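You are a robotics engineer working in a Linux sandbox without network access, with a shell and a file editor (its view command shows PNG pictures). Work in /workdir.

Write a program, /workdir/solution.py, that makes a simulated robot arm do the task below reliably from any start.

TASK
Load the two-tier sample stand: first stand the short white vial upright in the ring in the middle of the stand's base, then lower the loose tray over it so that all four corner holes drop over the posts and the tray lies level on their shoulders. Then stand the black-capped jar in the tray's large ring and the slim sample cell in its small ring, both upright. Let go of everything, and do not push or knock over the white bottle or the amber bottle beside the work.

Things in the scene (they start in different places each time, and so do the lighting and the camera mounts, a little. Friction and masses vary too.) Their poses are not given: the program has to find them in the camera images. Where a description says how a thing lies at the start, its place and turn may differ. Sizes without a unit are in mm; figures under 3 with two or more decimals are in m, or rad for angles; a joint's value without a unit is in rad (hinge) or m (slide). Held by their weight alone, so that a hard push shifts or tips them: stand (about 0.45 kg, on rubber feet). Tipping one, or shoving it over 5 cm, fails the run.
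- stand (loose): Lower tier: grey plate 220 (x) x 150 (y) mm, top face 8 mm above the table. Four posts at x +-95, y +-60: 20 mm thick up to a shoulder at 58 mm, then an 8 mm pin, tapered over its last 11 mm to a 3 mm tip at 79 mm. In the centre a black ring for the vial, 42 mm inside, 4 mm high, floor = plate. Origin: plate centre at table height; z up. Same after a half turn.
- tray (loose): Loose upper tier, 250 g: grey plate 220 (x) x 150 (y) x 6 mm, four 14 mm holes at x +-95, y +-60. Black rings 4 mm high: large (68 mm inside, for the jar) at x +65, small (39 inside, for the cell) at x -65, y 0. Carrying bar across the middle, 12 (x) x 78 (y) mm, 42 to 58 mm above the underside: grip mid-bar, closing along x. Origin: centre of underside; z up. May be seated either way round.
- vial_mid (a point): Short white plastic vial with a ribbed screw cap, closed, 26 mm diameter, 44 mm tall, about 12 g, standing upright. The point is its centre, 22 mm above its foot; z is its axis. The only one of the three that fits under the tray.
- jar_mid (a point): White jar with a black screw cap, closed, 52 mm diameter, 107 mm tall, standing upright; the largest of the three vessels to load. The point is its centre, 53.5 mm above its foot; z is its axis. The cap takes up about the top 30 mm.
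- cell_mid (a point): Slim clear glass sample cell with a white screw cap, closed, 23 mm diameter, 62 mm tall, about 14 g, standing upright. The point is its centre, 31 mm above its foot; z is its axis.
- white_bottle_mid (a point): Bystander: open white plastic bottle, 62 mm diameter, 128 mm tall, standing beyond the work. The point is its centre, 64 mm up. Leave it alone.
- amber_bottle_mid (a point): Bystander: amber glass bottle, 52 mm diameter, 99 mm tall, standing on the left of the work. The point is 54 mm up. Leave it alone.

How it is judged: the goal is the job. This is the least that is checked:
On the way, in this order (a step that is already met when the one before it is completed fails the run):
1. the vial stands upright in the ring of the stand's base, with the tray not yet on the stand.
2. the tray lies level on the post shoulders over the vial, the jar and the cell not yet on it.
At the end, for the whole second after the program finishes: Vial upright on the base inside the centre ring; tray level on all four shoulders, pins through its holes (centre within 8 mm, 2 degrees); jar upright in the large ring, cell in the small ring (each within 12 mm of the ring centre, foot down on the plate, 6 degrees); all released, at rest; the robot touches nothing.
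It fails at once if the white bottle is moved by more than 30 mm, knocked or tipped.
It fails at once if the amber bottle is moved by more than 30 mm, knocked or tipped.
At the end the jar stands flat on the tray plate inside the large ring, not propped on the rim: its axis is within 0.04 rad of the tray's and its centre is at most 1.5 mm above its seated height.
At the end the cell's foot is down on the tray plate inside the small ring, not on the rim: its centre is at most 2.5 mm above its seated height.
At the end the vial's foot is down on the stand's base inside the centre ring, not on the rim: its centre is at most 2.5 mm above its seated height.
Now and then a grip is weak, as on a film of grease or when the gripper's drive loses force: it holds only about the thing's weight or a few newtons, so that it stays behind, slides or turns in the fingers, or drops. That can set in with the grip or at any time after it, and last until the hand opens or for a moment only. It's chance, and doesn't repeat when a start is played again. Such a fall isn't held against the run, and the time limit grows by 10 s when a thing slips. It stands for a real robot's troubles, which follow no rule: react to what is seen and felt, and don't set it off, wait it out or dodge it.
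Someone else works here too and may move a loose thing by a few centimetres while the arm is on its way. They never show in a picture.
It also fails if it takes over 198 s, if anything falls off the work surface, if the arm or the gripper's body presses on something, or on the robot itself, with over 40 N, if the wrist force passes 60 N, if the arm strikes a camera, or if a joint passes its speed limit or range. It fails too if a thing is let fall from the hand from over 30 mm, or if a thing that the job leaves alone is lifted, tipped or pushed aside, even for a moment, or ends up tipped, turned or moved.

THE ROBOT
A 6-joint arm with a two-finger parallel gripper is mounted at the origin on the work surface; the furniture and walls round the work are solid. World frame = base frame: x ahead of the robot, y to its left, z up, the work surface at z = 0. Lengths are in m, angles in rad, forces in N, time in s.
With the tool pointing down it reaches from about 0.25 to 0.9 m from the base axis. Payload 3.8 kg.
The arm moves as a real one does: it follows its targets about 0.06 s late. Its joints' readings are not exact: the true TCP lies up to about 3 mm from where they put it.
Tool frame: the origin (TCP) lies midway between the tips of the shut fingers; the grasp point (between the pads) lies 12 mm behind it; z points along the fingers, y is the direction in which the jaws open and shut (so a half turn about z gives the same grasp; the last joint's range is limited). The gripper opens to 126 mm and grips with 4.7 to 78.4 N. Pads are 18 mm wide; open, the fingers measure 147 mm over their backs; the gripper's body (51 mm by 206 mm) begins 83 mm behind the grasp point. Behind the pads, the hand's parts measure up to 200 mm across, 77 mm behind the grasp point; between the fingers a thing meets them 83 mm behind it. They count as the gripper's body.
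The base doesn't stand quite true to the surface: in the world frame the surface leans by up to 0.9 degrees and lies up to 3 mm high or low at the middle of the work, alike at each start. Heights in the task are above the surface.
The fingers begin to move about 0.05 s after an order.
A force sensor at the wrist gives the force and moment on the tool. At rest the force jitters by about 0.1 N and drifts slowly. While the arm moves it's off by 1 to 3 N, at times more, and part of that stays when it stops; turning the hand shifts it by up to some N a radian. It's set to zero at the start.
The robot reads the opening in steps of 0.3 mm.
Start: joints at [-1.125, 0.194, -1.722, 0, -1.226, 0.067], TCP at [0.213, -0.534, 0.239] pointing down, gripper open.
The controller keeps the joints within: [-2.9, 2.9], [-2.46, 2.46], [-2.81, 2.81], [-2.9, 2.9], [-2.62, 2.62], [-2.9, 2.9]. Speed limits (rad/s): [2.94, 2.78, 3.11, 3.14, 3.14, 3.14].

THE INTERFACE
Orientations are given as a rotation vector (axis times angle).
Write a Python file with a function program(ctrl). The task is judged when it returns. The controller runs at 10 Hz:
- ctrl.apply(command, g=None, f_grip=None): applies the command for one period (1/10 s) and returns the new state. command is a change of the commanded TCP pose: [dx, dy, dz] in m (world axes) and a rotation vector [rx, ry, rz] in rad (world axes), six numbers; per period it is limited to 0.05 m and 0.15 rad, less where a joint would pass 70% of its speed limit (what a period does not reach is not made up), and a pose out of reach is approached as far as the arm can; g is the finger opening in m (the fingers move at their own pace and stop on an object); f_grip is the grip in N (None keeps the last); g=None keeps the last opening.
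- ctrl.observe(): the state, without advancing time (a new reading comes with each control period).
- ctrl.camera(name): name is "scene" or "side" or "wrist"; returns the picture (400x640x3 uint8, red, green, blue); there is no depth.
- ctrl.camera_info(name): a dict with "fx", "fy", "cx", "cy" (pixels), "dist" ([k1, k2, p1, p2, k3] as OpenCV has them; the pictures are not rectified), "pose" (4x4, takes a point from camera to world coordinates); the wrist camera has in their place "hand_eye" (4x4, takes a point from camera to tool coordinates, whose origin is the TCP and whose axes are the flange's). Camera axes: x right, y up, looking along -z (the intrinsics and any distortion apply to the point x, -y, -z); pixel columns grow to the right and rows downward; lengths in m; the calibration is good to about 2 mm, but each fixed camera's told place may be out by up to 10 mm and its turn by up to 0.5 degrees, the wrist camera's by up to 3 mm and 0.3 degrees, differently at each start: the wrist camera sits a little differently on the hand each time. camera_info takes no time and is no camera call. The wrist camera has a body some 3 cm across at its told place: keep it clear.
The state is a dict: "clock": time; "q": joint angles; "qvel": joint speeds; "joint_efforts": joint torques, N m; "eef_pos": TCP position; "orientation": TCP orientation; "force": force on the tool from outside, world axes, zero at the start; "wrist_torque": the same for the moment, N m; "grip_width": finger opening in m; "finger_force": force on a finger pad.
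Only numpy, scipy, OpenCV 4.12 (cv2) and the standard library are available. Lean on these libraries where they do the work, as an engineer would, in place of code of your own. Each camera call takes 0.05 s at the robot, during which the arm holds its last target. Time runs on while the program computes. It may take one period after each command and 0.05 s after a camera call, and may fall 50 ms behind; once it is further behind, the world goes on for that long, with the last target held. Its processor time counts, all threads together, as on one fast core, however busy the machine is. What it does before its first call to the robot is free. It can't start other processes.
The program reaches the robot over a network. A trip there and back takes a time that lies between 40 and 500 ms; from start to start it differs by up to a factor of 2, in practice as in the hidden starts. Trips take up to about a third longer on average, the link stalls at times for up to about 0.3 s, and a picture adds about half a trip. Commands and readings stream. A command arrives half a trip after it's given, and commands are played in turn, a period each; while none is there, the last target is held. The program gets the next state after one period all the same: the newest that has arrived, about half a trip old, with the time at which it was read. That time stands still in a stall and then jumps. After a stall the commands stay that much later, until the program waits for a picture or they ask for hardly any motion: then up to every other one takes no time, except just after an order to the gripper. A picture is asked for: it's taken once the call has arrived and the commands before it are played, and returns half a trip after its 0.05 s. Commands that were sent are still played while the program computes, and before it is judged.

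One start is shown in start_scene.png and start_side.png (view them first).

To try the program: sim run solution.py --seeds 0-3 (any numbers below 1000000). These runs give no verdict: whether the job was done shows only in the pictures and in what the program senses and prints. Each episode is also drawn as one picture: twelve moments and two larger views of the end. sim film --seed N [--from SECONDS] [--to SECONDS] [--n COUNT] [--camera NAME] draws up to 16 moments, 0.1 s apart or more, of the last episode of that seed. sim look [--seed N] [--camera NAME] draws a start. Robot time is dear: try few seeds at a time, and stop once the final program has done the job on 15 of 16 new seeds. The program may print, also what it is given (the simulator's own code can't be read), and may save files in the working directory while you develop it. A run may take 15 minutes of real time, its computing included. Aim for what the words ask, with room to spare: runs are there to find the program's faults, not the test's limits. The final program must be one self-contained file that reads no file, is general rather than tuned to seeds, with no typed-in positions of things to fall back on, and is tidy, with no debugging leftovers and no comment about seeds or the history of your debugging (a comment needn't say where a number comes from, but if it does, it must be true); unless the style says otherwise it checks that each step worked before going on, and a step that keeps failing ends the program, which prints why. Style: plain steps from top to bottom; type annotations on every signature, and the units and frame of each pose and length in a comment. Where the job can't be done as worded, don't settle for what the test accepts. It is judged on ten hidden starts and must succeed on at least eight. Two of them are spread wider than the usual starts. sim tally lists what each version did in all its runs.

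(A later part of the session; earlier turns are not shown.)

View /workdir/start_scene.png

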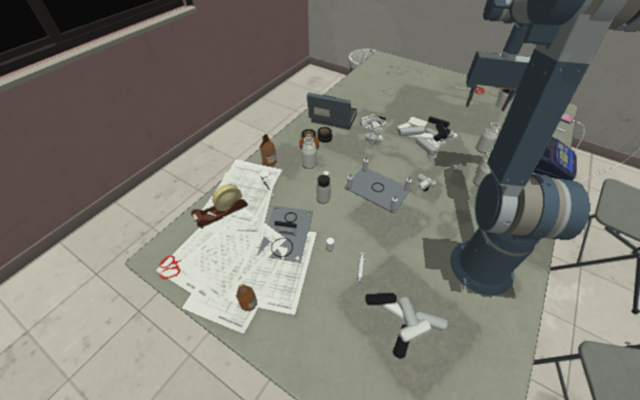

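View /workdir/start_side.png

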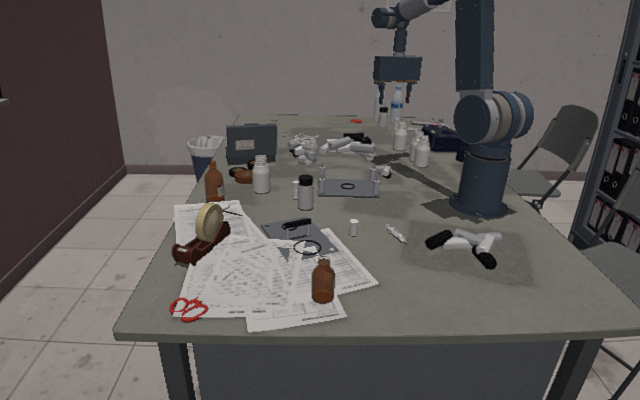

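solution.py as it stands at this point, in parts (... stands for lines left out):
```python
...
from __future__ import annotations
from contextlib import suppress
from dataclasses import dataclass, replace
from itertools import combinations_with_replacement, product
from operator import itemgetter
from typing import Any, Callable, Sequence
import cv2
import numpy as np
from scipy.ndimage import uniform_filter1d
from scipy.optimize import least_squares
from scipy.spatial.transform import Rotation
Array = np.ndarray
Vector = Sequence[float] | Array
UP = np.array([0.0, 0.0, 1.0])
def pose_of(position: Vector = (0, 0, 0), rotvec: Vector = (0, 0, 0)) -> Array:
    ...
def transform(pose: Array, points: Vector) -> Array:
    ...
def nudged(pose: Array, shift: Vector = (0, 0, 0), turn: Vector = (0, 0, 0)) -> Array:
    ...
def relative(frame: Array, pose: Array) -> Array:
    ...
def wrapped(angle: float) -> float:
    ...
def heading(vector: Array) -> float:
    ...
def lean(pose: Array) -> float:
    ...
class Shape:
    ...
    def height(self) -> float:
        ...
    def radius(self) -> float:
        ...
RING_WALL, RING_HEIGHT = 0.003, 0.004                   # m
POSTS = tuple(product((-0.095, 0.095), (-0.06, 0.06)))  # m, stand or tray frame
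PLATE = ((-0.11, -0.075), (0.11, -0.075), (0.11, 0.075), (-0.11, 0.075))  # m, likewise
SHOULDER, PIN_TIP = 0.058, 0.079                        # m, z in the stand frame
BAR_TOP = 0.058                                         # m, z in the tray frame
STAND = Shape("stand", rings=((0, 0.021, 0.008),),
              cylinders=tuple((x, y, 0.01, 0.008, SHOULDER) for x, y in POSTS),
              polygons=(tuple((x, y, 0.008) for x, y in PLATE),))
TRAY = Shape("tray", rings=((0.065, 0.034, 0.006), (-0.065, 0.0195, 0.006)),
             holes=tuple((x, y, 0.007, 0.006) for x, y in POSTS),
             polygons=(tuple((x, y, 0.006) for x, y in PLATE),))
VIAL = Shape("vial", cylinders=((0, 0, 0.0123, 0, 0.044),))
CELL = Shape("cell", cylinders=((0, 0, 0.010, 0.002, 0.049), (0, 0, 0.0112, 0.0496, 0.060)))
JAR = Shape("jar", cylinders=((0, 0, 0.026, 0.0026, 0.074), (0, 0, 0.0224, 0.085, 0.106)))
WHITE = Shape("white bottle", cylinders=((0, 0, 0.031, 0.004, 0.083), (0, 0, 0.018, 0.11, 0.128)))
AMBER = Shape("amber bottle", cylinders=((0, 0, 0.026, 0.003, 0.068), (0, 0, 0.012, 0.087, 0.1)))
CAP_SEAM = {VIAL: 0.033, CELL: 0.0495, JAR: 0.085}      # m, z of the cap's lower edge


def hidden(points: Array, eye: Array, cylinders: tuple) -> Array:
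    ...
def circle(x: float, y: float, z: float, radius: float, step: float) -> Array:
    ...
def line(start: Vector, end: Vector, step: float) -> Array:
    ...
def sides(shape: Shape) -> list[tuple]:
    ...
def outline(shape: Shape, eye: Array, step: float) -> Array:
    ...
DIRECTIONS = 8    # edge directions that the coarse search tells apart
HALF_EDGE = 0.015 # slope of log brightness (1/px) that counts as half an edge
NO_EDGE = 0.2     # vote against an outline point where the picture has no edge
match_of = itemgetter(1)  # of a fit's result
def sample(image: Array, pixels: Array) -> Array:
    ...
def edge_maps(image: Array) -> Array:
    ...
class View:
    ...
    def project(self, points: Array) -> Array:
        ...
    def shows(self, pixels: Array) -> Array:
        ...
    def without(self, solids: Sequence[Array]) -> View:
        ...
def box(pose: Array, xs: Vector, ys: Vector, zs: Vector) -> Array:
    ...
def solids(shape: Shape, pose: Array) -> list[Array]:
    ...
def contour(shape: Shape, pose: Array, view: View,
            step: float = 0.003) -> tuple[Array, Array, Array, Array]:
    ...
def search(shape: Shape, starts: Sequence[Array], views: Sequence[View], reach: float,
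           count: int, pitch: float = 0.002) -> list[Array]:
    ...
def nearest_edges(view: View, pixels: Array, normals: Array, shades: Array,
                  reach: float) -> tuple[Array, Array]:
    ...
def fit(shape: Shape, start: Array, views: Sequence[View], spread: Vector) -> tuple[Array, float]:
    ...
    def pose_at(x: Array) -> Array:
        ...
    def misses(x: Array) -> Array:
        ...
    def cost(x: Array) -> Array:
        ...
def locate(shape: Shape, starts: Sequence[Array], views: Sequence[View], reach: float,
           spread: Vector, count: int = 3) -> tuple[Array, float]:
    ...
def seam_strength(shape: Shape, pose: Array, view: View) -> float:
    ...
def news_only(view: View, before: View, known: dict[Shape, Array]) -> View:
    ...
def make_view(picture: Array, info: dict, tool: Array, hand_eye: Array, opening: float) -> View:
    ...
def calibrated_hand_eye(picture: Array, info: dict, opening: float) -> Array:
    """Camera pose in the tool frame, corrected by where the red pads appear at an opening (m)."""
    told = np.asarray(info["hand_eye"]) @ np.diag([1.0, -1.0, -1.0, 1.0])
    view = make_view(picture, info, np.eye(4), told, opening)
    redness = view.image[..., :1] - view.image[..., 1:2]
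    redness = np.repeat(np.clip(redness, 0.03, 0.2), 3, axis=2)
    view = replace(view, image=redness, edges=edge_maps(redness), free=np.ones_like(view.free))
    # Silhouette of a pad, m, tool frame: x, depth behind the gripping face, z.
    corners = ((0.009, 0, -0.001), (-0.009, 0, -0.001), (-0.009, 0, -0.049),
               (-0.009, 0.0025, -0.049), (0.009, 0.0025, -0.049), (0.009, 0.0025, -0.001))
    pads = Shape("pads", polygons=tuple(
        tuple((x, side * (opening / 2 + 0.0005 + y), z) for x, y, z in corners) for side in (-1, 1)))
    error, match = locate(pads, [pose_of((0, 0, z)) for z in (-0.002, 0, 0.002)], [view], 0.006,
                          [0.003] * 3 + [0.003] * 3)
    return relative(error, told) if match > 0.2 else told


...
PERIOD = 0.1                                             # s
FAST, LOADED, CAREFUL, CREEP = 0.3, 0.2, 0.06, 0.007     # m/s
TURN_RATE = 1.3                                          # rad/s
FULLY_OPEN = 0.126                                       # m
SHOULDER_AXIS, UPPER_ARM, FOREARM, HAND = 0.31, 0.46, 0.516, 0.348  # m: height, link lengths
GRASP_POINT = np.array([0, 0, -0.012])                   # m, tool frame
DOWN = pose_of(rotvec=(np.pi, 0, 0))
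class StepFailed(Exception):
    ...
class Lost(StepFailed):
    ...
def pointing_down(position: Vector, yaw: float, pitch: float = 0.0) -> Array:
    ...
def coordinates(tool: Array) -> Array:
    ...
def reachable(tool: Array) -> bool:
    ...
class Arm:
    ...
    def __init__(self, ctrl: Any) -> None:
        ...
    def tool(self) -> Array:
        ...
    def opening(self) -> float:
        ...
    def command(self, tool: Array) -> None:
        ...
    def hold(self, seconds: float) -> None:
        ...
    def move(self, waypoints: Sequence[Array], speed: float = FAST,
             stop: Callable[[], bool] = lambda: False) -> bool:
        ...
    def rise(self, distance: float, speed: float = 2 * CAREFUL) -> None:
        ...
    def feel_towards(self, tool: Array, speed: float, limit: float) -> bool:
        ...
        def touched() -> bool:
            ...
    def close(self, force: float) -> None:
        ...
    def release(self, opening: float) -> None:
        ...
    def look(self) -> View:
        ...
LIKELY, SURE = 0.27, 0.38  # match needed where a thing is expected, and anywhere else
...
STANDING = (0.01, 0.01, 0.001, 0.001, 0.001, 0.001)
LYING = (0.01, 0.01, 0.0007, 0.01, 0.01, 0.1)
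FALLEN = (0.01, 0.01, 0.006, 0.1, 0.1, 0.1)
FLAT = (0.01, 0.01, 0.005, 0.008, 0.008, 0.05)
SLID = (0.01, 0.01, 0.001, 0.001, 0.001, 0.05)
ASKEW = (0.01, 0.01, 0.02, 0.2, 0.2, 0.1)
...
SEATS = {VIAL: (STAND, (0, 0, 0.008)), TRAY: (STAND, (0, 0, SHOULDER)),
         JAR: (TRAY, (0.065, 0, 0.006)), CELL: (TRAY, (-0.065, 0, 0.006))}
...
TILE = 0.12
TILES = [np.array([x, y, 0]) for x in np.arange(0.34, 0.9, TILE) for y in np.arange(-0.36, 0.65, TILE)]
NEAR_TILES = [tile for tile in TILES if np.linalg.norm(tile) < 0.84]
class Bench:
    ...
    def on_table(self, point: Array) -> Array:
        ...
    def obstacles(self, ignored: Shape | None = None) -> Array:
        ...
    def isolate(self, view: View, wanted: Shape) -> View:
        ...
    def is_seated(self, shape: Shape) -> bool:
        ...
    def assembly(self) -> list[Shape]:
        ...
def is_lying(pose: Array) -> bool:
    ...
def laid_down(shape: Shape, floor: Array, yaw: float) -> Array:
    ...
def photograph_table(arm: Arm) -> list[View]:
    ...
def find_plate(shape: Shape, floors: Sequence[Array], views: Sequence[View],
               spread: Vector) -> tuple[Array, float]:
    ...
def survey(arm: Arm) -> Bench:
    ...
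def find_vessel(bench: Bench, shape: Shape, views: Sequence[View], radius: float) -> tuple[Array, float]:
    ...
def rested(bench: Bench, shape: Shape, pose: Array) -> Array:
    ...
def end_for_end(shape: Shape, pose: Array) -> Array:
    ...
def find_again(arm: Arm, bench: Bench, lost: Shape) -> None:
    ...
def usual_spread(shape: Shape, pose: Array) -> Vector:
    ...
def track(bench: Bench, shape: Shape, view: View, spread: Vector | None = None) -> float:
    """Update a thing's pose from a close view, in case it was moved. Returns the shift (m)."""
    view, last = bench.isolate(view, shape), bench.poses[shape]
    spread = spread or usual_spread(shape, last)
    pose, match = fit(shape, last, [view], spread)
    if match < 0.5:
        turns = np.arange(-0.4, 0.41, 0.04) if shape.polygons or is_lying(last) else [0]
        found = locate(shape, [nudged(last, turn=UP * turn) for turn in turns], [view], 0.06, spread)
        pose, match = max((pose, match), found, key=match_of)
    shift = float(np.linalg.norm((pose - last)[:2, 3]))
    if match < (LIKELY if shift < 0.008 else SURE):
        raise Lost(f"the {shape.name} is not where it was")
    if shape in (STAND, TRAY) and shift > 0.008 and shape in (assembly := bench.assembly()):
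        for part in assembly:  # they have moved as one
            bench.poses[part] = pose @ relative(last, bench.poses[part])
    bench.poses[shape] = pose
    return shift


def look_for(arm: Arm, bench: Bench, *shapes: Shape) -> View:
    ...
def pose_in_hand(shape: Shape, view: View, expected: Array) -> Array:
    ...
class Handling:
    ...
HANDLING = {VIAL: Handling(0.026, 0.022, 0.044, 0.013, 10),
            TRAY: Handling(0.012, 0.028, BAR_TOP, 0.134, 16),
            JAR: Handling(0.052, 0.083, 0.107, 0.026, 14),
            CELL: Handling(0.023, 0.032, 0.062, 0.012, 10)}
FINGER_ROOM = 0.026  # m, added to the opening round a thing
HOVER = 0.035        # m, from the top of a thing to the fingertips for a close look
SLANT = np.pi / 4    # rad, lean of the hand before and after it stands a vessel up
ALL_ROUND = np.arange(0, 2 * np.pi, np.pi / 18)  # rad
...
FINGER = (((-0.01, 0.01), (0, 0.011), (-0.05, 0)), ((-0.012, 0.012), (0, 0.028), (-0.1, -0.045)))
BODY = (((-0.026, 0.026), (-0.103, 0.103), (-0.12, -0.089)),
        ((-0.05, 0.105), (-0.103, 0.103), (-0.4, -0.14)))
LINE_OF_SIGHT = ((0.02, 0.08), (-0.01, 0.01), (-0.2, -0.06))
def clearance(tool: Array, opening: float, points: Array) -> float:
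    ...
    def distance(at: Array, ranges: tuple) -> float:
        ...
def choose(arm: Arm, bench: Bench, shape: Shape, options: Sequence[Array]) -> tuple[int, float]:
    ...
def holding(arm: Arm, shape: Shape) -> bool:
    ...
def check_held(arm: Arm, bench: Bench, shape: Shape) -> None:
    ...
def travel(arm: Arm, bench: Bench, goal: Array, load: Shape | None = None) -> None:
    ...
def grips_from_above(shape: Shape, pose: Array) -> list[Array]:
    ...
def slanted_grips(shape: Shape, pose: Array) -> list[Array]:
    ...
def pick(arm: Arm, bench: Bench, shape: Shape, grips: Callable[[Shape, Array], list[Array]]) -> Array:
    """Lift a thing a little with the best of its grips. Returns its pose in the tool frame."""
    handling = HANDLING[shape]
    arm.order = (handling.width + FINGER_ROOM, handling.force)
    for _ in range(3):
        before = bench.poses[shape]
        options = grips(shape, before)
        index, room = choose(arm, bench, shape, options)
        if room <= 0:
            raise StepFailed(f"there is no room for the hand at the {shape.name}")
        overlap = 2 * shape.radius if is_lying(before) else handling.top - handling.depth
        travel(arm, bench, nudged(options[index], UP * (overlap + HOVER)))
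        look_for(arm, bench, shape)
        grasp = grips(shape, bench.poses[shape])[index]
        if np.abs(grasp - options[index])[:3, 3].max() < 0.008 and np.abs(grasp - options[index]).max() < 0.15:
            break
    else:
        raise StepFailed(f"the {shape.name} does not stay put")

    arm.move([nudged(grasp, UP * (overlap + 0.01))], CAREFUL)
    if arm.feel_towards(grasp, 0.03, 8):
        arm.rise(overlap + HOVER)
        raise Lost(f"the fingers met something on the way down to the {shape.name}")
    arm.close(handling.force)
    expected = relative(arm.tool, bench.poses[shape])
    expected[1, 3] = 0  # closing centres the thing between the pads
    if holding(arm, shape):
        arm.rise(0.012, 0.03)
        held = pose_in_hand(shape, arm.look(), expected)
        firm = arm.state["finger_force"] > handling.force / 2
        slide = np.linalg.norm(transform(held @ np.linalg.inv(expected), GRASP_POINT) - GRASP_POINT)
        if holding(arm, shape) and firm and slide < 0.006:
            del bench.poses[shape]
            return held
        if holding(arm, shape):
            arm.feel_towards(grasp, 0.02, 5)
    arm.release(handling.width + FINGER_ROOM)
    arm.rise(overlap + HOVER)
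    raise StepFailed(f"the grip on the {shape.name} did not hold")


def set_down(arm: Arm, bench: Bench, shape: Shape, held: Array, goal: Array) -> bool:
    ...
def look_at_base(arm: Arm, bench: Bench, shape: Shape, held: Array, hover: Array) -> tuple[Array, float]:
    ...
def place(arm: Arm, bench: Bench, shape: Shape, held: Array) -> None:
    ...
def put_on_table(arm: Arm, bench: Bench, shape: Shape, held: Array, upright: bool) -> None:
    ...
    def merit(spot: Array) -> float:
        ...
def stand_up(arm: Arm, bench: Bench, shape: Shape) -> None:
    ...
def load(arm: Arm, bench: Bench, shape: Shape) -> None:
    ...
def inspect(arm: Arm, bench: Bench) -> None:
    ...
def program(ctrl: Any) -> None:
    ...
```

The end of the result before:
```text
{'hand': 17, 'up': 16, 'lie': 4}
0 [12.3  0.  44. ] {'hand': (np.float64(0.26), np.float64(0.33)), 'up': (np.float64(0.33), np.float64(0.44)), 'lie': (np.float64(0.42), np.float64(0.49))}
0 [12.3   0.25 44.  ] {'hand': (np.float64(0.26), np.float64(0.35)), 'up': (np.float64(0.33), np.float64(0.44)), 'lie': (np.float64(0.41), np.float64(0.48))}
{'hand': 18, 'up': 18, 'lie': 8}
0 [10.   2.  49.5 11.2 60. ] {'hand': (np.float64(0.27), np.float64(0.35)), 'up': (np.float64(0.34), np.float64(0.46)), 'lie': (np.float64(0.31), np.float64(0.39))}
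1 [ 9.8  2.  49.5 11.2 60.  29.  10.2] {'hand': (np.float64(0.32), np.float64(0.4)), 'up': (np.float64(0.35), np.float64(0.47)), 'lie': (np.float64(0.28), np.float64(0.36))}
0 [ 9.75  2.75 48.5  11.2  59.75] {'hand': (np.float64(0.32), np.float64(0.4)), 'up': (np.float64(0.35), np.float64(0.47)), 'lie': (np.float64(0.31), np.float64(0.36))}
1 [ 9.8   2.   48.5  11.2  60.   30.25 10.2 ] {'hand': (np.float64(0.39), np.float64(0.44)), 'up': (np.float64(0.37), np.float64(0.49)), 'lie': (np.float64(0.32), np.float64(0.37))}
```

```bash
cd /workdir/dev; python3 - <<'E'
def rep(a,b):
    global s
    assert s.count(a)==1,(s.count(a),a); s=s.replace(a,b)
s=open('part1.py').read()
rep("((0, 0, 0.010, 0.002, 0.049), (0, 0, 0.0112, 0.0496, 0.060)))","((0, 0, 0.0099, 0.002, 0.03), (0, 0, 0.0102, 0.03, 0.0487),\n                                (0, 0, 0.0112, 0.0487, 0.06)))")
open('part1.py','w').write(s)
s=open('part2.py').read()
rep("(LIKELY if shift < 0.008 else SURE)","(LIKELY if shift < 0.015 else SURE)")
rep("slide < 0.006","slide < 0.008")
open('part2.py','w').write(s)
E
cat part1.py part2.py > ../solution.py; awk 'length>100{print FNR": "$0}' ../solution.py; wc -l ../solution.py; sed -n '/finding things/,$p' ../solution.py
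```

```text
270:     step = 0.008 if shape.polygons else max(0.004, 0.25 * shape.radius) if shape.cylinders else 0.005
348:                 offset, weight = nearest_edges(view, pixels[seen], normals[seen], shades[seen], reach)
379:     """The view, voting only where it differs from an earlier one and no known thing is the cause."""
419:         tuple((x, side * (opening / 2 + 0.0005 + y), z) for x, y, z in corners) for side in (-1, 1)))
586: TILES = [np.array([x, y, 0]) for x in np.arange(0.34, 0.9, TILE) for y in np.arange(-0.36, 0.65, TILE)]
680:         poses[shape] = bench.on_table(poses[shape][:3, 3]) @ pose_of(rotvec=UP * heading(poses[shape][:3, 0]))
692: def find_vessel(bench: Bench, shape: Shape, views: Sequence[View], radius: float) -> tuple[Array, float]:
706:     fits = [fit(shape, start, clear, FALLEN) for pose in lying for start in (pose, end_for_end(shape, pose))]
768:         found = locate(shape, [nudged(last, turn=UP * turn) for turn in turns], [view], 0.06, spread)
802:         starts = [nudged(pads @ pose_of(rotvec=(0, swing, 0)) @ relative(pads, expected), down * slide)
838:     """Least distance (m) to the points (m) as the hand, open by opening (m), comes down to a pose."""
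845:     return min(*(distance(folded, part) for part in FINGER), *(distance(local, part) for part in BODY),
887:     height = max(start[2], end[2], *(points[distance < radius + 0.05, 2].max(initial=0.02) + below + 0.03
892:     arm.move(waypoints, LOADED if load else FAST, lambda: load is not None and not holding(arm, load))
918: def pick(arm: Arm, bench: Bench, shape: Shape, grips: Callable[[Shape, Array], list[Array]]) -> Array:
932:         if np.abs(grasp - options[index])[:3, 3].max() < 0.008 and np.abs(grasp - options[index]).max() < 0.15:
986: def look_at_base(arm: Arm, bench: Bench, shape: Shape, held: Array, hover: Array) -> tuple[Array, float]:
1058:     travel(arm, bench, nudged(options[choose(arm, bench, shape, options)[0]], UP * (2 * shape.radius + HOVER)))
1064:     if not in_work_area or choose(arm, bench, shape, slanted_grips(shape, bench.poses[shape]))[1] < 0.012:
1114 ../solution.py
# ---------------------------------------------------------------- finding things

LIKELY, SURE = 0.27, 0.38  # match needed where a thing is expected, and anywhere else
# How far a pose may be out before a fit: x, y, z (m) and turns about them (rad).
STANDING = (0.01, 0.01, 0.001, 0.001, 0.001, 0.001)
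LYING = (0.01, 0.01, 0.0007, 0.01, 0.01, 0.1)
FALLEN = (0.01, 0.01, 0.006, 0.1, 0.1, 0.1)
FLAT = (0.01, 0.01, 0.005, 0.008, 0.008, 0.05)
SLID = (0.01, 0.01, 0.001, 0.001, 0.001, 0.05)
ASKEW = (0.01, 0.01, 0.02, 0.2, 0.2, 0.1)
# Where each thing belongs: its base and its origin (m) in the base's frame.
SEATS = {VIAL: (STAND, (0, 0, 0.008)), TRAY: (STAND, (0, 0, SHOULDER)),
         JAR: (TRAY, (0.065, 0, 0.006)), CELL: (TRAY, (-0.065, 0, 0.006))}
# Centres (m) of the squares in which the table in front of the robot is searched.
TILE = 0.12
TILES = [np.array([x, y, 0]) for x in np.arange(0.34, 0.9, TILE) for y in np.arange(-0.36, 0.65, TILE)]
NEAR_TILES = [tile for tile in TILES if np.linalg.norm(tile) < 0.84]


@dataclass
class Bench:
    """What is known about the work surface."""
    poses: dict[Shape, Array]  # last known pose of each thing that is not in the hand
    table: Array               # pose of the surface: origin on it, z along its normal
    first_views: list[View]    # the survey pictures from before anything was moved
    spots: list[Array]         # points (m) of the work area, free of unknown clutter

    def on_table(self, point: Array) -> Array:
        """Pose standing on the surface under a point (m)."""
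        return self.table @ pose_of(transform(np.linalg.inv(self.table), point) * (1, 1, 0))

    def obstacles(self, ignored: Shape | None = None) -> Array:
        """Points (m) on all things but the ignored one."""
        points = []
        for shape, pose in self.poses.items():
            if shape is not ignored:
                points += solids(shape, pose)
                points += [transform(pose, line(a, b, 0.01)[:, :3]) for a, b in sides(shape)]
        return np.vstack(points)

    def isolate(self, view: View, wanted: Shape) -> View:
        """The view with the other things blanked out."""
        return view.without([solid for shape, pose in self.poses.items() if shape is not wanted
                             for solid in solids(shape, pose)])

    def is_seated(self, shape: Shape) -> bool:
        """Whether the thing, as last seen, is down in its seat."""
        base, seat = SEATS[shape]
        pose = relative(self.poses[base], self.poses[shape])
        offset = pose[:3, 3] - seat
        in_line = shape is not TRAY or abs(pose[1, 0]) < 0.04
        return bool(np.linalg.norm(offset[:2]) < 0.007 and abs(offset[2]) < 0.005
                    and lean(pose) < 0.035 and in_line)

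    def assembly(self) -> list[Shape]:
        """The stand and the things that are seated on it."""
        parts = [STAND]
        for shape, (base, _) in SEATS.items():
            if base in parts and shape in self.poses and self.is_seated(shape):
                parts.append(shape)
        return parts


def is_lying(pose: Array) -> bool:
    """Whether a vessel with this pose has fallen over."""
    return lean(pose) > 0.8


def laid_down(shape: Shape, floor: Array, yaw: float) -> Array:
    """Pose of a vessel lying centred on a floor pose, its cap towards yaw (rad) in that frame."""
    return (floor @ pose_of(UP * shape.radius, UP * yaw) @ pose_of(rotvec=(0, np.pi / 2, 0))
            @ pose_of(-UP * shape.height / 2))


def photograph_table(arm: Arm) -> list[View]:
    """Overlapping views of the table in front of the robot."""
    stops = [pointing_down((0.55, y, 0.36), -np.pi / 2, -0.15) for y in np.linspace(-0.28, 0.5, 6)]
    arm.rise(0.36 - arm.target[2, 3], FAST)
    arm.order = (FULLY_OPEN, None)
    backwards = arm.target[1, 3] > (stops[0] + stops[-1])[1, 3] / 2
    views = []
    for tool in stops[::-1] if backwards else stops:
        arm.move([tool])
        views.append(arm.look())
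    return views[::-1] if backwards else views


def find_plate(shape: Shape, floors: Sequence[Array], views: Sequence[View],
               spread: Vector) -> tuple[Array, float]:
    """Pose and match of the stand or tray near any floor pose: its ring first, then its turn."""
    x, inner, z = shape.rings[0]
    rings = search(Shape("ring", rings=((0, inner, z),)), floors, views, TILE / 2, 3, 0.003)
    starts = [ring @ pose_of(rotvec=UP * yaw) @ pose_of((-x, 0, 0))
              for ring in rings for yaw in np.arange(0, 2 * np.pi if x else np.pi, 0.06)]
    return locate(shape, starts, views, 0.002, spread)


def survey(arm: Arm) -> Bench:
    """Find the table's plane and everything on it."""
    views = photograph_table(arm)
    poses = {}
    for shape in (STAND, TRAY):
        poses[shape], match = find_plate(shape, [pose_of(tile) for tile in NEAR_TILES], views, FLAT)
        if match < SURE:
            raise StepFailed(f"the {shape.name} is nowhere to be seen")
    between = (poses[TRAY] - poses[STAND])[:3, 3]
    table = pose_of(poses[STAND][:3, 3], np.cross(between, UP) * between[2] / (between @ between))
    bench = Bench(poses, table, views, [])
    for shape in (STAND, TRAY):
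        poses[shape] = bench.on_table(poses[shape][:3, 3]) @ pose_of(rotvec=UP * heading(poses[shape][:3, 0]))
    for shape in (JAR, WHITE, AMBER, VIAL, CELL):
        floors = [bench.on_table(tile) for tile in (NEAR_TILES if shape in SEATS else TILES)]
        poses[shape], match = locate(shape, floors, [bench.isolate(view, shape) for view in views],
                                     TILE / 2, STANDING)
        if shape in SEATS and match < SURE:
            raise StepFailed(f"the {shape.name} is nowhere to be seen")
    places = [poses[shape][:3, 3] for shape in (STAND, *SEATS)]
    bench.spots = [(a + b) / 2 for a, b in combinations_with_replacement(places, 2)]
    return bench


def find_vessel(bench: Bench, shape: Shape, views: Sequence[View], radius: float) -> tuple[Array, float]:
    """Pose and match of a vessel, standing or lying, within a radius (m) of its last place."""
    floors = [bench.on_table(tile) for tile in NEAR_TILES]
    floors += [bench.poses[base] @ pose_of((x, 0, base.rings[0][2]))
               for base in (STAND, TRAY) for x in (-0.055, 0.055)]
    floors = [floor for floor in floors
              if np.linalg.norm((floor - bench.poses[shape])[:2, 3]) < radius]
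    if not floors:
        return bench.poses[shape], 0.0
    yaws = np.arange(0, np.pi, 0.012 / shape.height)
    lying = search(shape, [laid_down(shape, floor, yaw) for floor in floors for yaw in yaws],
                   views, TILE / 2, 3, 0.003)
    standing = search(shape, floors, views, TILE / 2, 2, 0.002)
    clear = [bench.isolate(view, shape) for view in views]
    fits = [fit(shape, start, clear, FALLEN) for pose in lying for start in (pose, end_for_end(shape, pose))]
    fits += [fit(shape, start, clear, STANDING) for start in standing]
    pose, match = max(fits, key=match_of)
    return (rested(bench, shape, pose) if is_lying(pose) else pose), match


def rested(bench: Bench, shape: Shape, pose: Array) -> Array:
    """A lying vessel's pose, with its height corrected by what it lies on."""
    middle = transform(pose, UP * shape.height / 2)
    for base in (TRAY, STAND):
        x, y, z = transform(np.linalg.inv(bench.poses[base]), middle)
        above = z - base.rings[0][2]
        if abs(x) < 0.12 and abs(y) < 0.085 and above > 0:  # on a plate, perhaps across a ring
            return nudged(pose, UP * max(shape.radius - above, 0))
    flat = laid_down(shape, bench.on_table(middle), heading(pose[:3, 2]))
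    return flat if middle[2] - flat[2, 3] < 0.007 else pose


def end_for_end(shape: Shape, pose: Array) -> Array:
    """Pose of a vessel in the same place with its cap and foot swapped."""
    return pose @ pose_of(UP * shape.height, (np.pi, 0, 0))


def find_again(arm: Arm, bench: Bench, lost: Shape) -> None:
    """Survey the table again for a lost thing and for whatever it may have knocked."""
    views = photograph_table(arm)
    # Once loaded, the vial may be hidden by the tray. The lost thing is sought last.
    for shape in [other for other in (TRAY, JAR, CELL) if other is not lost] + [lost]:
        last = bench.poses[shape]
        clear = [bench.isolate(view, shape) for view in views]
        pose, match = fit(shape, last, clear, usual_spread(shape, last))
        if match < SURE and shape is TRAY:
            floors = [nudged(bench.on_table(tile), UP * z)
                      for tile in NEAR_TILES for z in (0, 0.02, 0.04, SHOULDER, PIN_TIP)
                      if np.linalg.norm((tile - last[:3, 3])[:2]) < 0.25]
            pose, match = find_plate(TRAY, floors, clear, ASKEW)
        elif match < SURE:
            others = {other: pose for other, pose in bench.poses.items() if other is not shape}
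            news = [news_only(*pair, others) for pair in zip(views, bench.first_views)]
            pose, match = find_vessel(bench, shape, news, 0.2)
            if match < (LIKELY + SURE) / 2 and shape is lost:
                pose, match = find_vessel(bench, shape, news, np.inf)
        if match >= SURE or (shape is lost and match >= LIKELY):
            bench.poses[shape] = pose
        elif shape is lost:
            raise StepFailed(f"the {shape.name} is nowhere to be seen")


def usual_spread(shape: Shape, pose: Array) -> Vector:
    """How far out the pose of a thing at rest may be (see fit)."""
    if shape in (STAND, TRAY):
        return FLAT if lean(pose) < 0.03 else ASKEW
    return LYING if is_lying(pose) else STANDING


def track(bench: Bench, shape: Shape, view: View, spread: Vector | None = None) -> float:
    """Update a thing's pose from a close view, in case it was moved. Returns the shift (m)."""
    view, last = bench.isolate(view, shape), bench.poses[shape]
    spread = spread or usual_spread(shape, last)
    pose, match = fit(shape, last, [view], spread)
    if match < 0.5:
        turns = np.arange(-0.4, 0.41, 0.04) if shape.polygons or is_lying(last) else [0]
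        found = locate(shape, [nudged(last, turn=UP * turn) for turn in turns], [view], 0.06, spread)
        pose, match = max((pose, match), found, key=match_of)
    shift = float(np.linalg.norm((pose - last)[:2, 3]))
    if match < (LIKELY if shift < 0.015 else SURE):
        raise Lost(f"the {shape.name} is not where it was")
    if shape in (STAND, TRAY) and shift > 0.008 and shape in (assembly := bench.assembly()):
        for part in assembly:  # they have moved as one
            bench.poses[part] = pose @ relative(last, bench.poses[part])
    bench.poses[shape] = pose
    return shift


def look_for(arm: Arm, bench: Bench, *shapes: Shape) -> View:
    """Track things from here or, failing that, from higher up, where the shadows differ."""
    with suppress(Lost):
        view = arm.look()
        for shape in shapes:
            track(bench, shape, view)
        return view
    arm.rise(0.07)
    view = arm.look()
    for shape in shapes:
        track(bench, shape, view)
    return view


def pose_in_hand(shape: Shape, view: View, expected: Array) -> Array:
    """Pose of the held thing, which may have slid or swung from the expected one (tool frame)."""
    local = replace(view, camera=relative(view.tool, view.camera), tool=np.eye(4))
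    spread = ((0.002, 0.002, 0.005, 0.02, 0.05, 0.02) if shape is TRAY
              else (0.001, 0.001, 0.002, 0.002, 0.015, 0.002))
    pose, match = fit(shape, expected, [local], spread)
    if match < 0.5:
        down, pads = -view.tool[2, :3], pose_of(GRASP_POINT)
        starts = [nudged(pads @ pose_of(rotvec=(0, swing, 0)) @ relative(pads, expected), down * slide)
                  for swing in np.arange(-0.3, 0.31, 0.06) for slide in np.arange(0, 0.028, 0.003)]
        slipped, better = locate(shape, starts, [local], 0.002, spread)
        if better > max(match + 0.08, LIKELY):
            return slipped
    return pose


# ---------------------------------------------------------------- handling things

@dataclass(frozen=True)
class Handling:
    """How a thing is gripped from above. Lengths in m, heights in the thing's own frame."""
    width: float   # widest part that comes between the pads
    depth: float   # height of the TCP
    top: float     # height of the thing
    reach: float   # horizontal radius of the thing
    force: float   # N; low enough that the thing slides in the fingers before a push gets hard


HANDLING = {VIAL: Handling(0.026, 0.022, 0.044, 0.013, 10),
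            TRAY: Handling(0.012, 0.028, BAR_TOP, 0.134, 16),
            JAR: Handling(0.052, 0.083, 0.107, 0.026, 14),
            CELL: Handling(0.023, 0.032, 0.062, 0.012, 10)}
FINGER_ROOM = 0.026  # m, added to the opening round a thing
HOVER = 0.035        # m, from the top of a thing to the fingertips for a close look
< truncated lines 278-281 >
...)), ((-0.012, 0.012), (0, 0.028), (-0.1, -0.045)))
BODY = (((-0.026, 0.026), (-0.103, 0.103), (-0.12, -0.089)),
        ((-0.05, 0.105), (-0.103, 0.103), (-0.4, -0.14)))
LINE_OF_SIGHT = ((0.02, 0.08), (-0.01, 0.01), (-0.2, -0.06))


def clearance(tool: Array, opening: float, points: Array) -> float:
    """Least distance (m) to the points (m) as the hand, open by opening (m), comes down to a pose."""
    local = transform(np.linalg.inv(tool), np.vstack([points - UP * z for z in (0, 0.03, 0.06)]))
    folded = np.c_[local[:, 0], np.abs(local[:, 1]) - opening / 2, local[:, 2]]

    def distance(at: Array, ranges: tuple) -> float:
        return float(np.linalg.norm(at - np.clip(at, *np.transpose(ranges)), axis=1).min())

    return min(*(distance(folded, part) for part in FINGER), *(distance(local, part) for part in BODY),
               distance(local, LINE_OF_SIGHT) + 0.01)


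def choose(arm: Arm, bench: Bench, shape: Shape, options: Sequence[Array]) -> tuple[int, float]:
    """Index and clearance (m) of the best tool pose at a thing: clear, in reach, little turning."""
    points, yaw = bench.obstacles(shape), coordinates(arm.target)[3]
    ranked = []
    for index, tool in enumerate(options):
        if reachable(tool) and reachable(nudged(tool, UP * 0.1)):
            room = min(clearance(tool, HANDLING[shape].width + FINGER_ROOM, points), 0.025)
            new_yaw, pitch = coordinates(tool)[3:5]
            turning = abs(new_yaw - yaw) + abs(new_yaw - heading(tool[:3, 3])) / 2
            merit = room - 0.001 * turning - 0.02 * abs(pitch) - 1e-5 * index
            ranked.append((min(room, 0.006), merit, index, room))
    return max(ranked)[2:] if ranked else (0, -np.inf)


def holding(arm: Arm, shape: Shape) -> bool:
    """Whether the finger opening fits the thing."""
    return 0.65 * HANDLING[shape].width < arm.opening < HANDLING[shape].width + 0.005


def check_held(arm: Arm, bench: Bench, shape: Shape) -> None:
    """Raise Lost, noting where it happened, if the thing has left the fingers."""
    if not holding(arm, shape):
        bench.poses[shape] = bench.on_table(arm.tool[:3, 3])
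        raise Lost(f"the {shape.name} slipped out of the fingers")


def travel(arm: Arm, bench: Bench, goal: Array, load: Shape | None = None) -> None:
    """Up, across and down to a tool pose, with the hand and its load clear of everything."""
    start, end = coordinates(arm.target), coordinates(goal)
    points, path = bench.obstacles(), (end - start)[:2]
    offsets = points[:, :2] - start[:2]
    share = np.clip(offsets @ path / (path @ path + 1e-9), 0, 1)
    distance = np.linalg.norm(offsets - np.outer(share, path), axis=1)
    reach, hang = (HANDLING[load].reach, HANDLING[load].depth) if load else (0, 0)
    leaning = max(abs(start[4]), abs(end[4])) > 0.3
    # Each part as its radius round the TCP and how far it hangs below it (m).
    parts = ((max(reach, 0.05), hang), (0.22, -0.04) if leaning else (0.11, -0.089))
    # 5 cm to the side allows for things having been moved, 3 cm above for the rounded corners.
    height = max(start[2], end[2], *(points[distance < radius + 0.05, 2].max(initial=0.02) + below + 0.03
                                     for radius, below in parts))
    waypoints = [nudged(tool, UP * (height - tool[2, 3])) for tool in (arm.target, goal)] + [goal]
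    if leaning:
        waypoints[1:1] = [pointing_down((x, y, height), yaw) for x, y, _, yaw, _, _ in (start, end)]
    arm.move(waypoints, LOADED if load else FAST, lambda: load is not None and not holding(arm, load))
    if load:
        check_held(arm, bench, load)


def grips_from_above(shape: Shape, pose: Array) -> list[Array]:
    """Tool poses that grip a thing with the fingers pointing down, the preferred ones first."""
    if is_lying(pose):
        # Off the middle (m) or leaning (rad), the hand can get past close neighbours.
        return [pointing_down(transform(pose, UP * (0.45 * shape.height + along))
                              + UP * (0.009 * abs(pitch) - 0.4 * shape.radius),
                              heading(pose[:3, 2]) + turn, pitch)
                for pitch, along, turn in product((0, -0.35, 0.35, -0.65, 0.65), (0, -0.014, 0.016),
                                                  (0, np.pi))]
    yaws = (-np.pi / 2, np.pi / 2) if shape is TRAY else ALL_ROUND
    return [pose @ pointing_down(UP * HANDLING[shape].depth, yaw) for yaw in yaws]


def slanted_grips(shape: Shape, pose: Array) -> list[Array]:
    """Tool poses that grip a lying vessel with the hand leaning over its cap."""
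    # The lower corner of the fingertips stays 5 mm above the table.
    tips = transform(pose, UP * 0.45 * shape.height) - UP * min(shape.radius - 0.0115, 0.007)
    yaw = heading(pose[:3, 2])
    return [pointing_down(tips, yaw, SLANT), pointing_down(tips, yaw + np.pi, -SLANT)]


def pick(arm: Arm, bench: Bench, shape: Shape, grips: Callable[[Shape, Array], list[Array]]) -> Array:
    """Lift a thing a little with the best of its grips. Returns its pose in the tool frame."""
    handling = HANDLING[shape]
    arm.order = (handling.width + FINGER_ROOM, handling.force)
    for _ in range(3):
        before = bench.poses[shape]
        options = grips(shape, before)
        index, room = choose(arm, bench, shape, options)
        if room <= 0:
            raise StepFailed(f"there is no room for the hand at the {shape.name}")
        overlap = 2 * shape.radius if is_lying(before) else handling.top - handling.depth
        travel(arm, bench, nudged(options[index], UP * (overlap + HOVER)))
        look_for(arm, bench, shape)
        grasp = grips(shape, bench.poses[shape])[index]
        if np.abs(grasp - options[index])[:3, 3].max() < 0.008 and np.abs(grasp - options[index]).max() < 0.15:
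            break
    else:
        raise StepFailed(f"the {shape.name} does not stay put")

    arm.move([nudged(grasp, UP * (overlap + 0.01))], CAREFUL)
    if arm.feel_towards(grasp, 0.03, 8):
        arm.rise(overlap + HOVER)
        raise Lost(f"the fingers met something on the way down to the {shape.name}")
    arm.close(handling.force)
    expected = relative(arm.tool, bench.poses[shape])
    expected[1, 3] = 0  # closing centres the thing between the pads
    if holding(arm, shape):
        arm.rise(0.012, 0.03)
        held = pose_in_hand(shape, arm.look(), expected)
        firm = arm.state["finger_force"] > handling.force / 2
        slide = np.linalg.norm(transform(held @ np.linalg.inv(expected), GRASP_POINT) - GRASP_POINT)
        if holding(arm, shape) and firm and slide < 0.008:
            del bench.poses[shape]
            return held
        if holding(arm, shape):
            arm.feel_towards(grasp, 0.02, 5)
    arm.release(handling.width + FINGER_ROOM)
    arm.rise(overlap + HOVER)
    raise StepFailed(f"the grip on the {shape.name} did not hold")


def set_down(arm: Arm, bench: Bench, shape: Shape, held: Array, goal: Array) -> bool:
    """Lower the held thing (pose in the tool frame) to a goal pose and let go of it there.

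    False, with the thing still in the hand, if it meets something too early.
    """
    handling = HANDLING[shape]
    overlap = handling.top - handling.depth
    # Above this height, fingers that lose the thing and snap shut cannot be driven onto it.
    above = nudged(goal, UP * (overlap + 0.004)) @ np.linalg.inv(held)
    in_line = nudged(above, UP * max((arm.target - above)[2, 3], 0))
    arm.move([in_line, above], CAREFUL, lambda: not holding(arm, shape))
    view = arm.look()
    check_held(arm, bench, shape)
    tool = goal @ np.linalg.inv(pose_in_hand(shape, view, held))
    arm.move([nudged(tool, UP * (overlap + 0.002))], CAREFUL)
    if arm.feel_towards(nudged(tool, UP * 0.006), 0.025, 7) and holding(arm, shape):
        arm.rise(overlap + 0.004, 0.03)
        return False
    if holding(arm, shape):
        arm.feel_towards(nudged(tool, UP * -0.006), CREEP, 4)
    arm.release(handling.width + FINGER_ROOM)
    bench.poses[shape] = goal
    arm.rise(0.01, 0.03)
    arm.rise(overlap + HOVER - 0.01)
    return True


def look_at_base(arm: Arm, bench: Bench, shape: Shape, held: Array, hover: Array) -> tuple[Array, float]:
    """From a tool pose above the seat: the held thing's pose (tool frame), its base's shift (m)."""
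    base = SEATS[shape][0]
    # The tray hides all but a strip of the stand; set back (m), the strip shows two posts.
    for setback in (0.03, 0.065, -0.005) if shape is TRAY else (0, 0.02):
        travel(arm, bench, nudged(hover, -setback * hover[:3, 0]), shape)
        view = arm.look()
        check_held(arm, bench, shape)
        held = pose_in_hand(shape, view, held)
        cover = ([box(view.tool @ held, (-0.112, 0.112), (-0.077, 0.077), (0, 0.006))]
                 if shape is TRAY else solids(shape, view.tool @ held))
        with suppress(Lost):
            return held, track(bench, base, view.without(cover), SLID if shape is TRAY else FLAT)
    raise StepFailed(f"the {base.name} cannot be seen under the {shape.name}")


def place(arm: Arm, bench: Bench, shape: Shape, held: Array) -> None:
    """Carry the held thing (pose in the tool frame) to its seat, set it down and look at it."""
    base, origin = SEATS[shape]
    seats = [pose_of(origin, UP * yaw) for yaw in ((0, np.pi) if shape is TRAY else ALL_ROUND)]
    for _ in range(4):
        # Wait above all that is near the seat, as the base may have been moved (m).
        seat = transform(bench.poses[base], origin)
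        offsets = bench.obstacles() - seat
        near = np.linalg.norm(offsets[:, :2], axis=1) < HANDLING[shape].reach + 0.07
        height = max(offsets[near, 2].max(initial=0) + 0.015, 0.06 if shape is TRAY else 0.035)
        options = [bench.poses[base] @ turned @ np.linalg.inv(held) for turned in seats]
        index, room = choose(arm, bench, shape, options)
        if room <= 0:
            raise StepFailed(f"there is no room for the hand at the {base.name}")
        held, shift = look_at_base(arm, bench, shape, held, nudged(options[index], UP * height))
        if shift < 0.008 and set_down(arm, bench, shape, held, bench.poses[base] @ seats[index]):
            break
    else:
        raise StepFailed(f"the {shape.name} does not go into its seat")
    look_for(arm, bench, *((shape,) if shape is TRAY else (base, shape)))
    if not bench.is_seated(shape):
        raise StepFailed(f"the {shape.name} is not down in its seat")


def put_on_table(arm: Arm, bench: Bench, shape: Shape, held: Array, upright: bool) -> None:
    """Stand the held vessel (pose in the tool frame) on a free spot, or lay it there crosswise."""
    points = bench.obstacles()[:, :2]

    def merit(spot: Array) -> float:
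        room = np.linalg.norm(points - spot[:2], axis=1).min()
        return min(room, 0.14) - 0.1 * abs(np.linalg.norm(spot) - 0.52)

    floors = [bench.on_table(spot) for spot in sorted(bench.spots, key=merit)[-3:]]
    if upright:
        goals = [floor @ pose_of(rotvec=UP * yaw) for floor in floors for yaw in ALL_ROUND]
    else:  # not rolled about its own axis, and only such that a slanted grip will be free
        now = arm.target @ held
        goals = []
        for floor, yaw in product(floors, ALL_ROUND):
            flat = laid_down(shape, floor, yaw)
            goal = nudged(now, (flat - now)[:3, 3], UP * (yaw - heading(now[:3, 2])))
            goal = nudged(goal, turn=np.cross(goal[:3, 2], flat[:3, 2]))
            if choose(arm, bench, shape, slanted_grips(shape, goal))[1] > 0.02:
                goals.append(goal)
    index, room = choose(arm, bench, shape, [goal @ np.linalg.inv(held) for goal in goals])
    if room <= 0:
        raise StepFailed(f"there is no room to put the {shape.name} down")
    travel(arm, bench, nudged(goals[index] @ np.linalg.inv(held), UP * 0.04), shape)
    if not any(set_down(arm, bench, shape, held, nudged(goals[index], UP * z)) for z in (0, 0.008)):
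        raise StepFailed(f"the {shape.name} does not go down on the table")


def stand_up(arm: Arm, bench: Bench, shape: Shape) -> None:
    """Stand a fallen vessel on the table, moving it into the open first if need be."""
    options = grips_from_above(shape, bench.poses[shape])
    arm.order = (HANDLING[shape].width + FINGER_ROOM, None)
    travel(arm, bench, nudged(options[choose(arm, bench, shape, options)[0]], UP * (2 * shape.radius + HOVER)))
    view = look_for(arm, bench, shape)
    ways = bench.poses[shape], end_for_end(shape, bench.poses[shape])
    bench.poses[shape] = max(ways, key=lambda way: seam_strength(shape, way, view))
    middle = transform(bench.poses[shape], UP * shape.height / 2)
    in_work_area = min(np.linalg.norm((middle - spot)[:2]) for spot in bench.spots) < 0.06
    if not in_work_area or choose(arm, bench, shape, slanted_grips(shape, bench.poses[shape]))[1] < 0.012:
        put_on_table(arm, bench, shape, pick(arm, bench, shape, grips_from_above), upright=False)
    put_on_table(arm, bench, shape, pick(arm, bench, shape, slanted_grips), upright=True)


def load(arm: Arm, bench: Bench, shape: Shape) -> None:
    """Bring a thing to its seat, trying again after a slip, a drop or a miss."""
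    for _ in range(5):
        try:
            if is_lying(bench.poses[shape]):
                stand_up(arm, bench, shape)
            place(arm, bench, shape, pick(arm, bench, shape, grips_from_above))
            print(f"{arm.state['clock']:.0f} s: the {shape.name} is in its seat")
            return
        except StepFailed as failure:
            if shape not in bench.poses:  # still in the hand, with nowhere to go
                raise
            print(f"{arm.state['clock']:.0f} s: {failure}")
            if isinstance(failure, Lost):
                find_again(arm, bench, shape)
                if bench.is_seated(shape):
                    print(f"{arm.state['clock']:.0f} s: the {shape.name} has landed in its seat")
                    return
    raise StepFailed(f"the {shape.name} could not be loaded in five tries")


def inspect(arm: Arm, bench: Bench) -> None:
    """Rise clear of the loaded stand and check the tray, the jar and the cell once more."""
    tray = bench.poses[TRAY]
    options = [tray @ pointing_down(UP * 0.17, yaw) for yaw in (-np.pi / 2, np.pi / 2)]
    travel(arm, bench, options[choose(arm, bench, TRAY, options)[0]])
    look_for(arm, bench, TRAY, JAR, CELL)
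    for shape in (TRAY, JAR, CELL):
        if not bench.is_seated(shape):
            raise StepFailed(f"the {shape.name} has left its seat")


def program(ctrl: Any) -> None:
    """Load the stand; prints each step's outcome, and the reason if it has to stop."""
    cv2.setNumThreads(1)
    try:
        arm = Arm(ctrl)
        bench = survey(arm)
        load(arm, bench, VIAL)
        load(arm, bench, TRAY)
        load(arm, bench, JAR)
        load(arm, bench, CELL)
        inspect(arm, bench)
        print("Done: the stand is loaded.")
    except StepFailed as failure:
        print(f"Stopped: {failure}")
```

```bash
cd /workdir/dev; python3 - <<'E'
def rep(a,b):
    global s
    assert s.count(a)==1,(s.count(a),a); s=s.replace(a,b)
s=open('part1.py').read()
rep("""    step = 0.008 if shape.polygons else max(0.004, 0.25 * shape.radius) if shape.cylinders else 0.005
""","""    step = 0.008 if shape.polygons else 0.005 if shape.rings else max(0.004, shape.radius / 4)  # m
""")
rep("""                offset, weight = nearest_edges(view, pixels[seen], normals[seen], shades[seen], reach)
                target = (pixels * normals).sum(1)[seen] + offset
                matches.append((view, points[seen], normals[seen], target, weight))
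""","""                pixels, normals = pixels[seen], normals[seen]
                offset, weight = nearest_edges(view, pixels, normals, shades[seen], reach)
                target = (pixels * normals).sum(1) + offset
                matches.append((view, points[seen], normals, target, weight))
""")
rep("The view, voting only where it differs from an earlier one and no known thing is the cause.","The view, voting only where it differs from an earlier one, apart from the known things.")
rep("""    pads = Shape("pads", polygons=tuple(
        tuple((x, side * (opening / 2 + 0.0005 + y), z) for x, y, z in corners) for side in (-1, 1)))
""","""    face = opening / 2 + 0.0005
    pads = Shape("pads", polygons=tuple(tuple((x, side * (face + y), z) for x, y, z in corners)
                                        for side in (-1, 1)))
""")
rep("[0.003] * 3 + [0.003] * 3","[0.003] * 6")
open('part1.py','w').write(s)
s=open('part2.py').read()
rep("TILES = [np.array([x, y, 0]) for x in np.arange(0.34, 0.9, TILE) for y in np.arange(-0.36, 0.65, TILE)]","TILES = [np.array([x, y, 0])\n         for x in np.arange(0.34, 0.9, TILE) for y in np.arange(-0.36, 0.65, TILE)]")
rep("""    for shape in (STAND, TRAY):
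        poses[shape] = bench.on_table(poses[shape][:3, 3]) @ pose_of(rotvec=UP * heading(poses[shape][:3, 0]))
""","""    for shape, pose in poses.items():
        poses[shape] = bench.on_table(pose[:3, 3]) @ pose_of(rotvec=UP * heading(pose[:3, 0]))
""")
rep("if shape in SEATS and match < SURE:","if shape in SEATS and match < LIKELY:")
rep("""    bench.spots = [(a + b) / 2 for a, b in combinations_with_replacement(places, 2)]
""","""    spots = [(a + b) / 2 for a, b in combinations_with_replacement(places, 2)]
    bench.spots = [spot for spot in spots if np.linalg.norm(spot - places[0]) > 0.13]
""")
rep("views: Sequence[View], radius: float) -> tuple","views: Sequence[View],\n                radius: float) -> tuple")
rep("FALLEN) for pose in lying for start","FALLEN)\n            for pose in lying for start")
rep("""        found = locate(shape, [nudged(last, turn=UP * turn) for turn in turns], [view], 0.06, spread)
        pose, match = max((pose, match), found, key=match_of)
""","""        starts = [nudged(last, turn=UP * turn) for turn in turns]
        pose, match = max((pose, match), locate(shape, starts, [view], 0.06, spread), key=match_of)
""")
rep("""        starts = [nudged(pads @ pose_of(rotvec=(0, swing, 0)) @ relative(pads, expected), down * slide)
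                  for swing in np.arange(-0.3, 0.31, 0.06) for slide in np.arange(0, 0.028, 0.003)]
""","""        swung = [pads @ pose_of(rotvec=(0, swing, 0)) @ relative(pads, expected)
                 for swing in np.arange(-0.3, 0.31, 0.06)]
        starts = [nudged(start, down * slide)
                  for start in swung for slide in np.arange(0, 0.028, 0.003)]
""")
rep("Least distance (m) to the points (m) as the hand, open by opening (m), comes down to a pose.","Least distance (m) to the points (m) as the hand, at an opening (m), comes down to a pose.")
rep("""    return min(*(distance(folded, part) for part in FINGER), *(distance(local, part) for part in BODY),
               distance(local, LINE_OF_SIGHT) + 0.01)""","""    return min(*(distance(folded, part) for part in FINGER),
               *(distance(local, part) for part in BODY),
               distance(local, LINE_OF_SIGHT) + 0.01)""")
rep("""    height = max(start[2], end[2], *(points[distance < radius + 0.05, 2].max(initial=0.02) + below + 0.03
                                     for radius, below in parts))
""","""    needed = max(points[distance < radius + 0.05, 2].max(initial=0.02) + below + 0.03
                 for radius, below in parts)
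    height = max(start[2], end[2], needed)
""")
rep("""    arm.move(waypoints, LOADED if load else FAST, lambda: load is not None and not holding(arm, load))
    if load:
        check_held(arm, bench, load)
""","""    if load:
        arm.move(waypoints, LOADED, lambda: not holding(arm, load))
        check_held(arm, bench, load)
    else:
        arm.move(waypoints)
""")
rep("shape: Shape, grips: Callable","shape: Shape,\n         grips: Callable")
rep("""        if np.abs(grasp - options[index])[:3, 3].max() < 0.008 and np.abs(grasp - options[index]).max() < 0.15:
""","""        change = np.abs(grasp - options[index])
        if change[:3, 3].max() < 0.008 and change[:3, :3].max() < 0.15:
""")
rep("held: Array, hover: Array) -> tuple","held: Array,\n                 hover: Array) -> tuple")
rep("""    travel(arm, bench, nudged(options[choose(arm, bench, shape, options)[0]], UP * (2 * shape.radius + HOVER)))
""","""    index, _ = choose(arm, bench, shape, options)
    travel(arm, bench, nudged(options[index], UP * (2 * shape.radius + HOVER)))
""")
rep("""    if not in_work_area or choose(arm, bench, shape, slanted_grips(shape, bench.poses[shape]))[1] < 0.012:
""","""    _, room = choose(arm, bench, shape, slanted_grips(shape, bench.poses[shape]))
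    if not in_work_area or room < 0.012:
""")
rep("""                if bench.is_seated(shape):
                    print(f"{arm.state['clock']:.0f} s: the {shape.name} has landed in its seat")
                    return
""","")
rep("above = nudged(goal, UP * (overlap + 0.004))","above = nudged(goal, UP * (overlap + 0.006))")
rep("arm.move([nudged(tool, UP * (overlap + 0.002))], CAREFUL)","arm.move([nudged(tool, UP * (overlap + 0.004))], CAREFUL)")
rep("""    def merit(spot: Array) -> float:
""","""    def merit(spot: Array) -> float:
        \"\"\"Room (m) round a spot (m), less a little for being far from mid reach.\"\"\"
""")
rep("STANDING = (0.01, 0.01, 0.001, 0.001, 0.001, 0.001)\nLYING = (0.01, 0.01, 0.0007, 0.01, 0.01, 0.1)\nFALLEN = (0.01, 0.01, 0.006, 0.1, 0.1, 0.1)\nFLAT = (0.01, 0.01, 0.005, 0.008, 0.008, 0.05)\nSLID = (0.01, 0.01, 0.001, 0.001, 0.001, 0.05)\nASKEW = (0.01, 0.01, 0.02, 0.2, 0.2, 0.1)\n",
"""STANDING = (0.01, 0.01, 0.001, 0.001, 0.001, 0.001)  # an upright vessel
LYING = (0.01, 0.01, 0.0007, 0.01, 0.01, 0.1)        # a vessel on its side, on a known support
FALLEN = (0.01, 0.01, 0.006, 0.1, 0.1, 0.1)          # likewise, on an unknown one
FLAT = (0.01, 0.01, 0.005, 0.008, 0.008, 0.05)       # the stand or tray, level
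SLID = (0.01, 0.01, 0.001, 0.001, 0.001, 0.05)       # likewise, with height and tilt known
ASKEW = (0.01, 0.01, 0.02, 0.2, 0.2, 0.1)            # the tray, propped on something
""")
open('part2.py','w').write(s)
E
cd ..; cat dev/part1.py dev/part2.py > solution.py; awk 'length>100{print FNR": "$0}' solution.py; python3 -m pyflakes solution.py 2>&1 | head; sim run solution.py --seeds 100-107
```

```text
seed 100: ran (91.45 s, 5.35 s of it while the program computed)
  peaks (forces smoothed over 0.04 s; joint_speed as a share of its limit): {'wrist_N': 21.77, 'joint_speed': 0.4}
  printed:
    34 s: the vial is in its seat
    54 s: the tray is in its seat
    70 s: the jar is in its seat
    88 s: the cell is in its seat
    Done: the stand is loaded.
seed 101: ran (86.83 s, 5.79 s of it while the program computed)
  peaks (forces smoothed over 0.04 s; joint_speed as a share of its limit): {'wrist_N': 17.17, 'joint_speed': 0.41}
  printed:
    31 s: the vial is in its seat
    49 s: the tray is in its seat
    66 s: the jar is in its seat
    84 s: the cell is in its seat
    Done: the stand is loaded.
seed 102: ran (93.77 s, 5.28 s of it while the program computed)
  peaks (forces smoothed over 0.04 s; joint_speed as a share of its limit): {'wrist_N': 26.18, 'joint_speed': 0.41}; upsets: ['vial was moved 26 mm at 17.6 s']
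  printed:
    35 s: the vial is in its seat
    55 s: the tray is in its seat
    72 s: the jar is in its seat
    90 s: the cell is in its seat
    Done: the stand is loaded.
seed 103: ran (92.5 s, 5.66 s of it while the program computed)
  peaks (forces smoothed over 0.04 s; joint_speed as a share of its limit): {'wrist_N': 19.13, 'joint_speed': 0.41}; upsets: ['vial was moved 18 mm at 17.3 s']
  printed:
    36 s: the vial is in its seat
    56 s: the tray is in its seat
    72 s: the jar is in its seat
    89 s: the cell is in its seat
    Done: the stand is loaded.
seed 104: ran (86.79 s, 4.9 s of it while the program computed)
  peaks (forces smoothed over 0.04 s; joint_speed as a share of its limit): {'wrist_N': 20.08, 'joint_speed': 0.4}
  printed:
    32 s: the vial is in its seat
    50 s: the tray is in its seat
    66 s: the jar is in its seat
    83 s: the cell is in its seat
    Done: the stand is loaded.
seed 105: ran (89.81 s, 5.43 s of it while the program computed)
  peaks (forces smoothed over 0.04 s; joint_speed as a share of its limit): {'wrist_N': 26.25, 'joint_speed': 0.42}; upsets: ['vial was moved 29 mm at 17.9 s']
  printed:
    35 s: the vial is in its seat
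    54 s: the tray is in its seat
    69 s: the jar is in its seat
    87 s: the cell is in its seat
    Done: the stand is loaded.
seed 106: ran (87.58 s, 4.34 s of it while the program computed)
  peaks (forces smoothed over 0.04 s; joint_speed as a share of its limit): {'wrist_N': 19.11, 'joint_speed': 0.47}
  printed:
    33 s: the vial is in its seat
    51 s: the tray is in its seat
    67 s: the jar is in its seat
    84 s: the cell is in its seat
    Done: the stand is loaded.
seed 107: ran (87.24 s, 7.15 s of it while the program computed)
  peaks (forces smoothed over 0.04 s; joint_speed as a share of its limit): {'wrist_N': 18.3, 'joint_speed': 0.42}
  printed:
    33 s: the vial is in its seat
    52 s: the tray is in its seat
    67 s: the jar is in its seat
    84 s: the cell is in its seat
    Done: the stand is loaded.
seed 100 drawn, picture: /workdir/pics/film_47_100.png
seed 101 drawn, picture: /workdir/pics/film_47_101.png
seed 102 drawn, picture: /workdir/pics/film_47_102.png
seed 103 drawn, picture: /workdir/pics/film_47_103.png
seed 104 drawn, picture: /workdir/pics/film_47_104.png
seed 105 drawn, picture: /workdir/pics/film_47_105.png
seed 106 drawn, picture: /workdir/pics/film_47_106.png
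seed 107 drawn, picture: /workdir/pics/film_47_107.png
8 run
```

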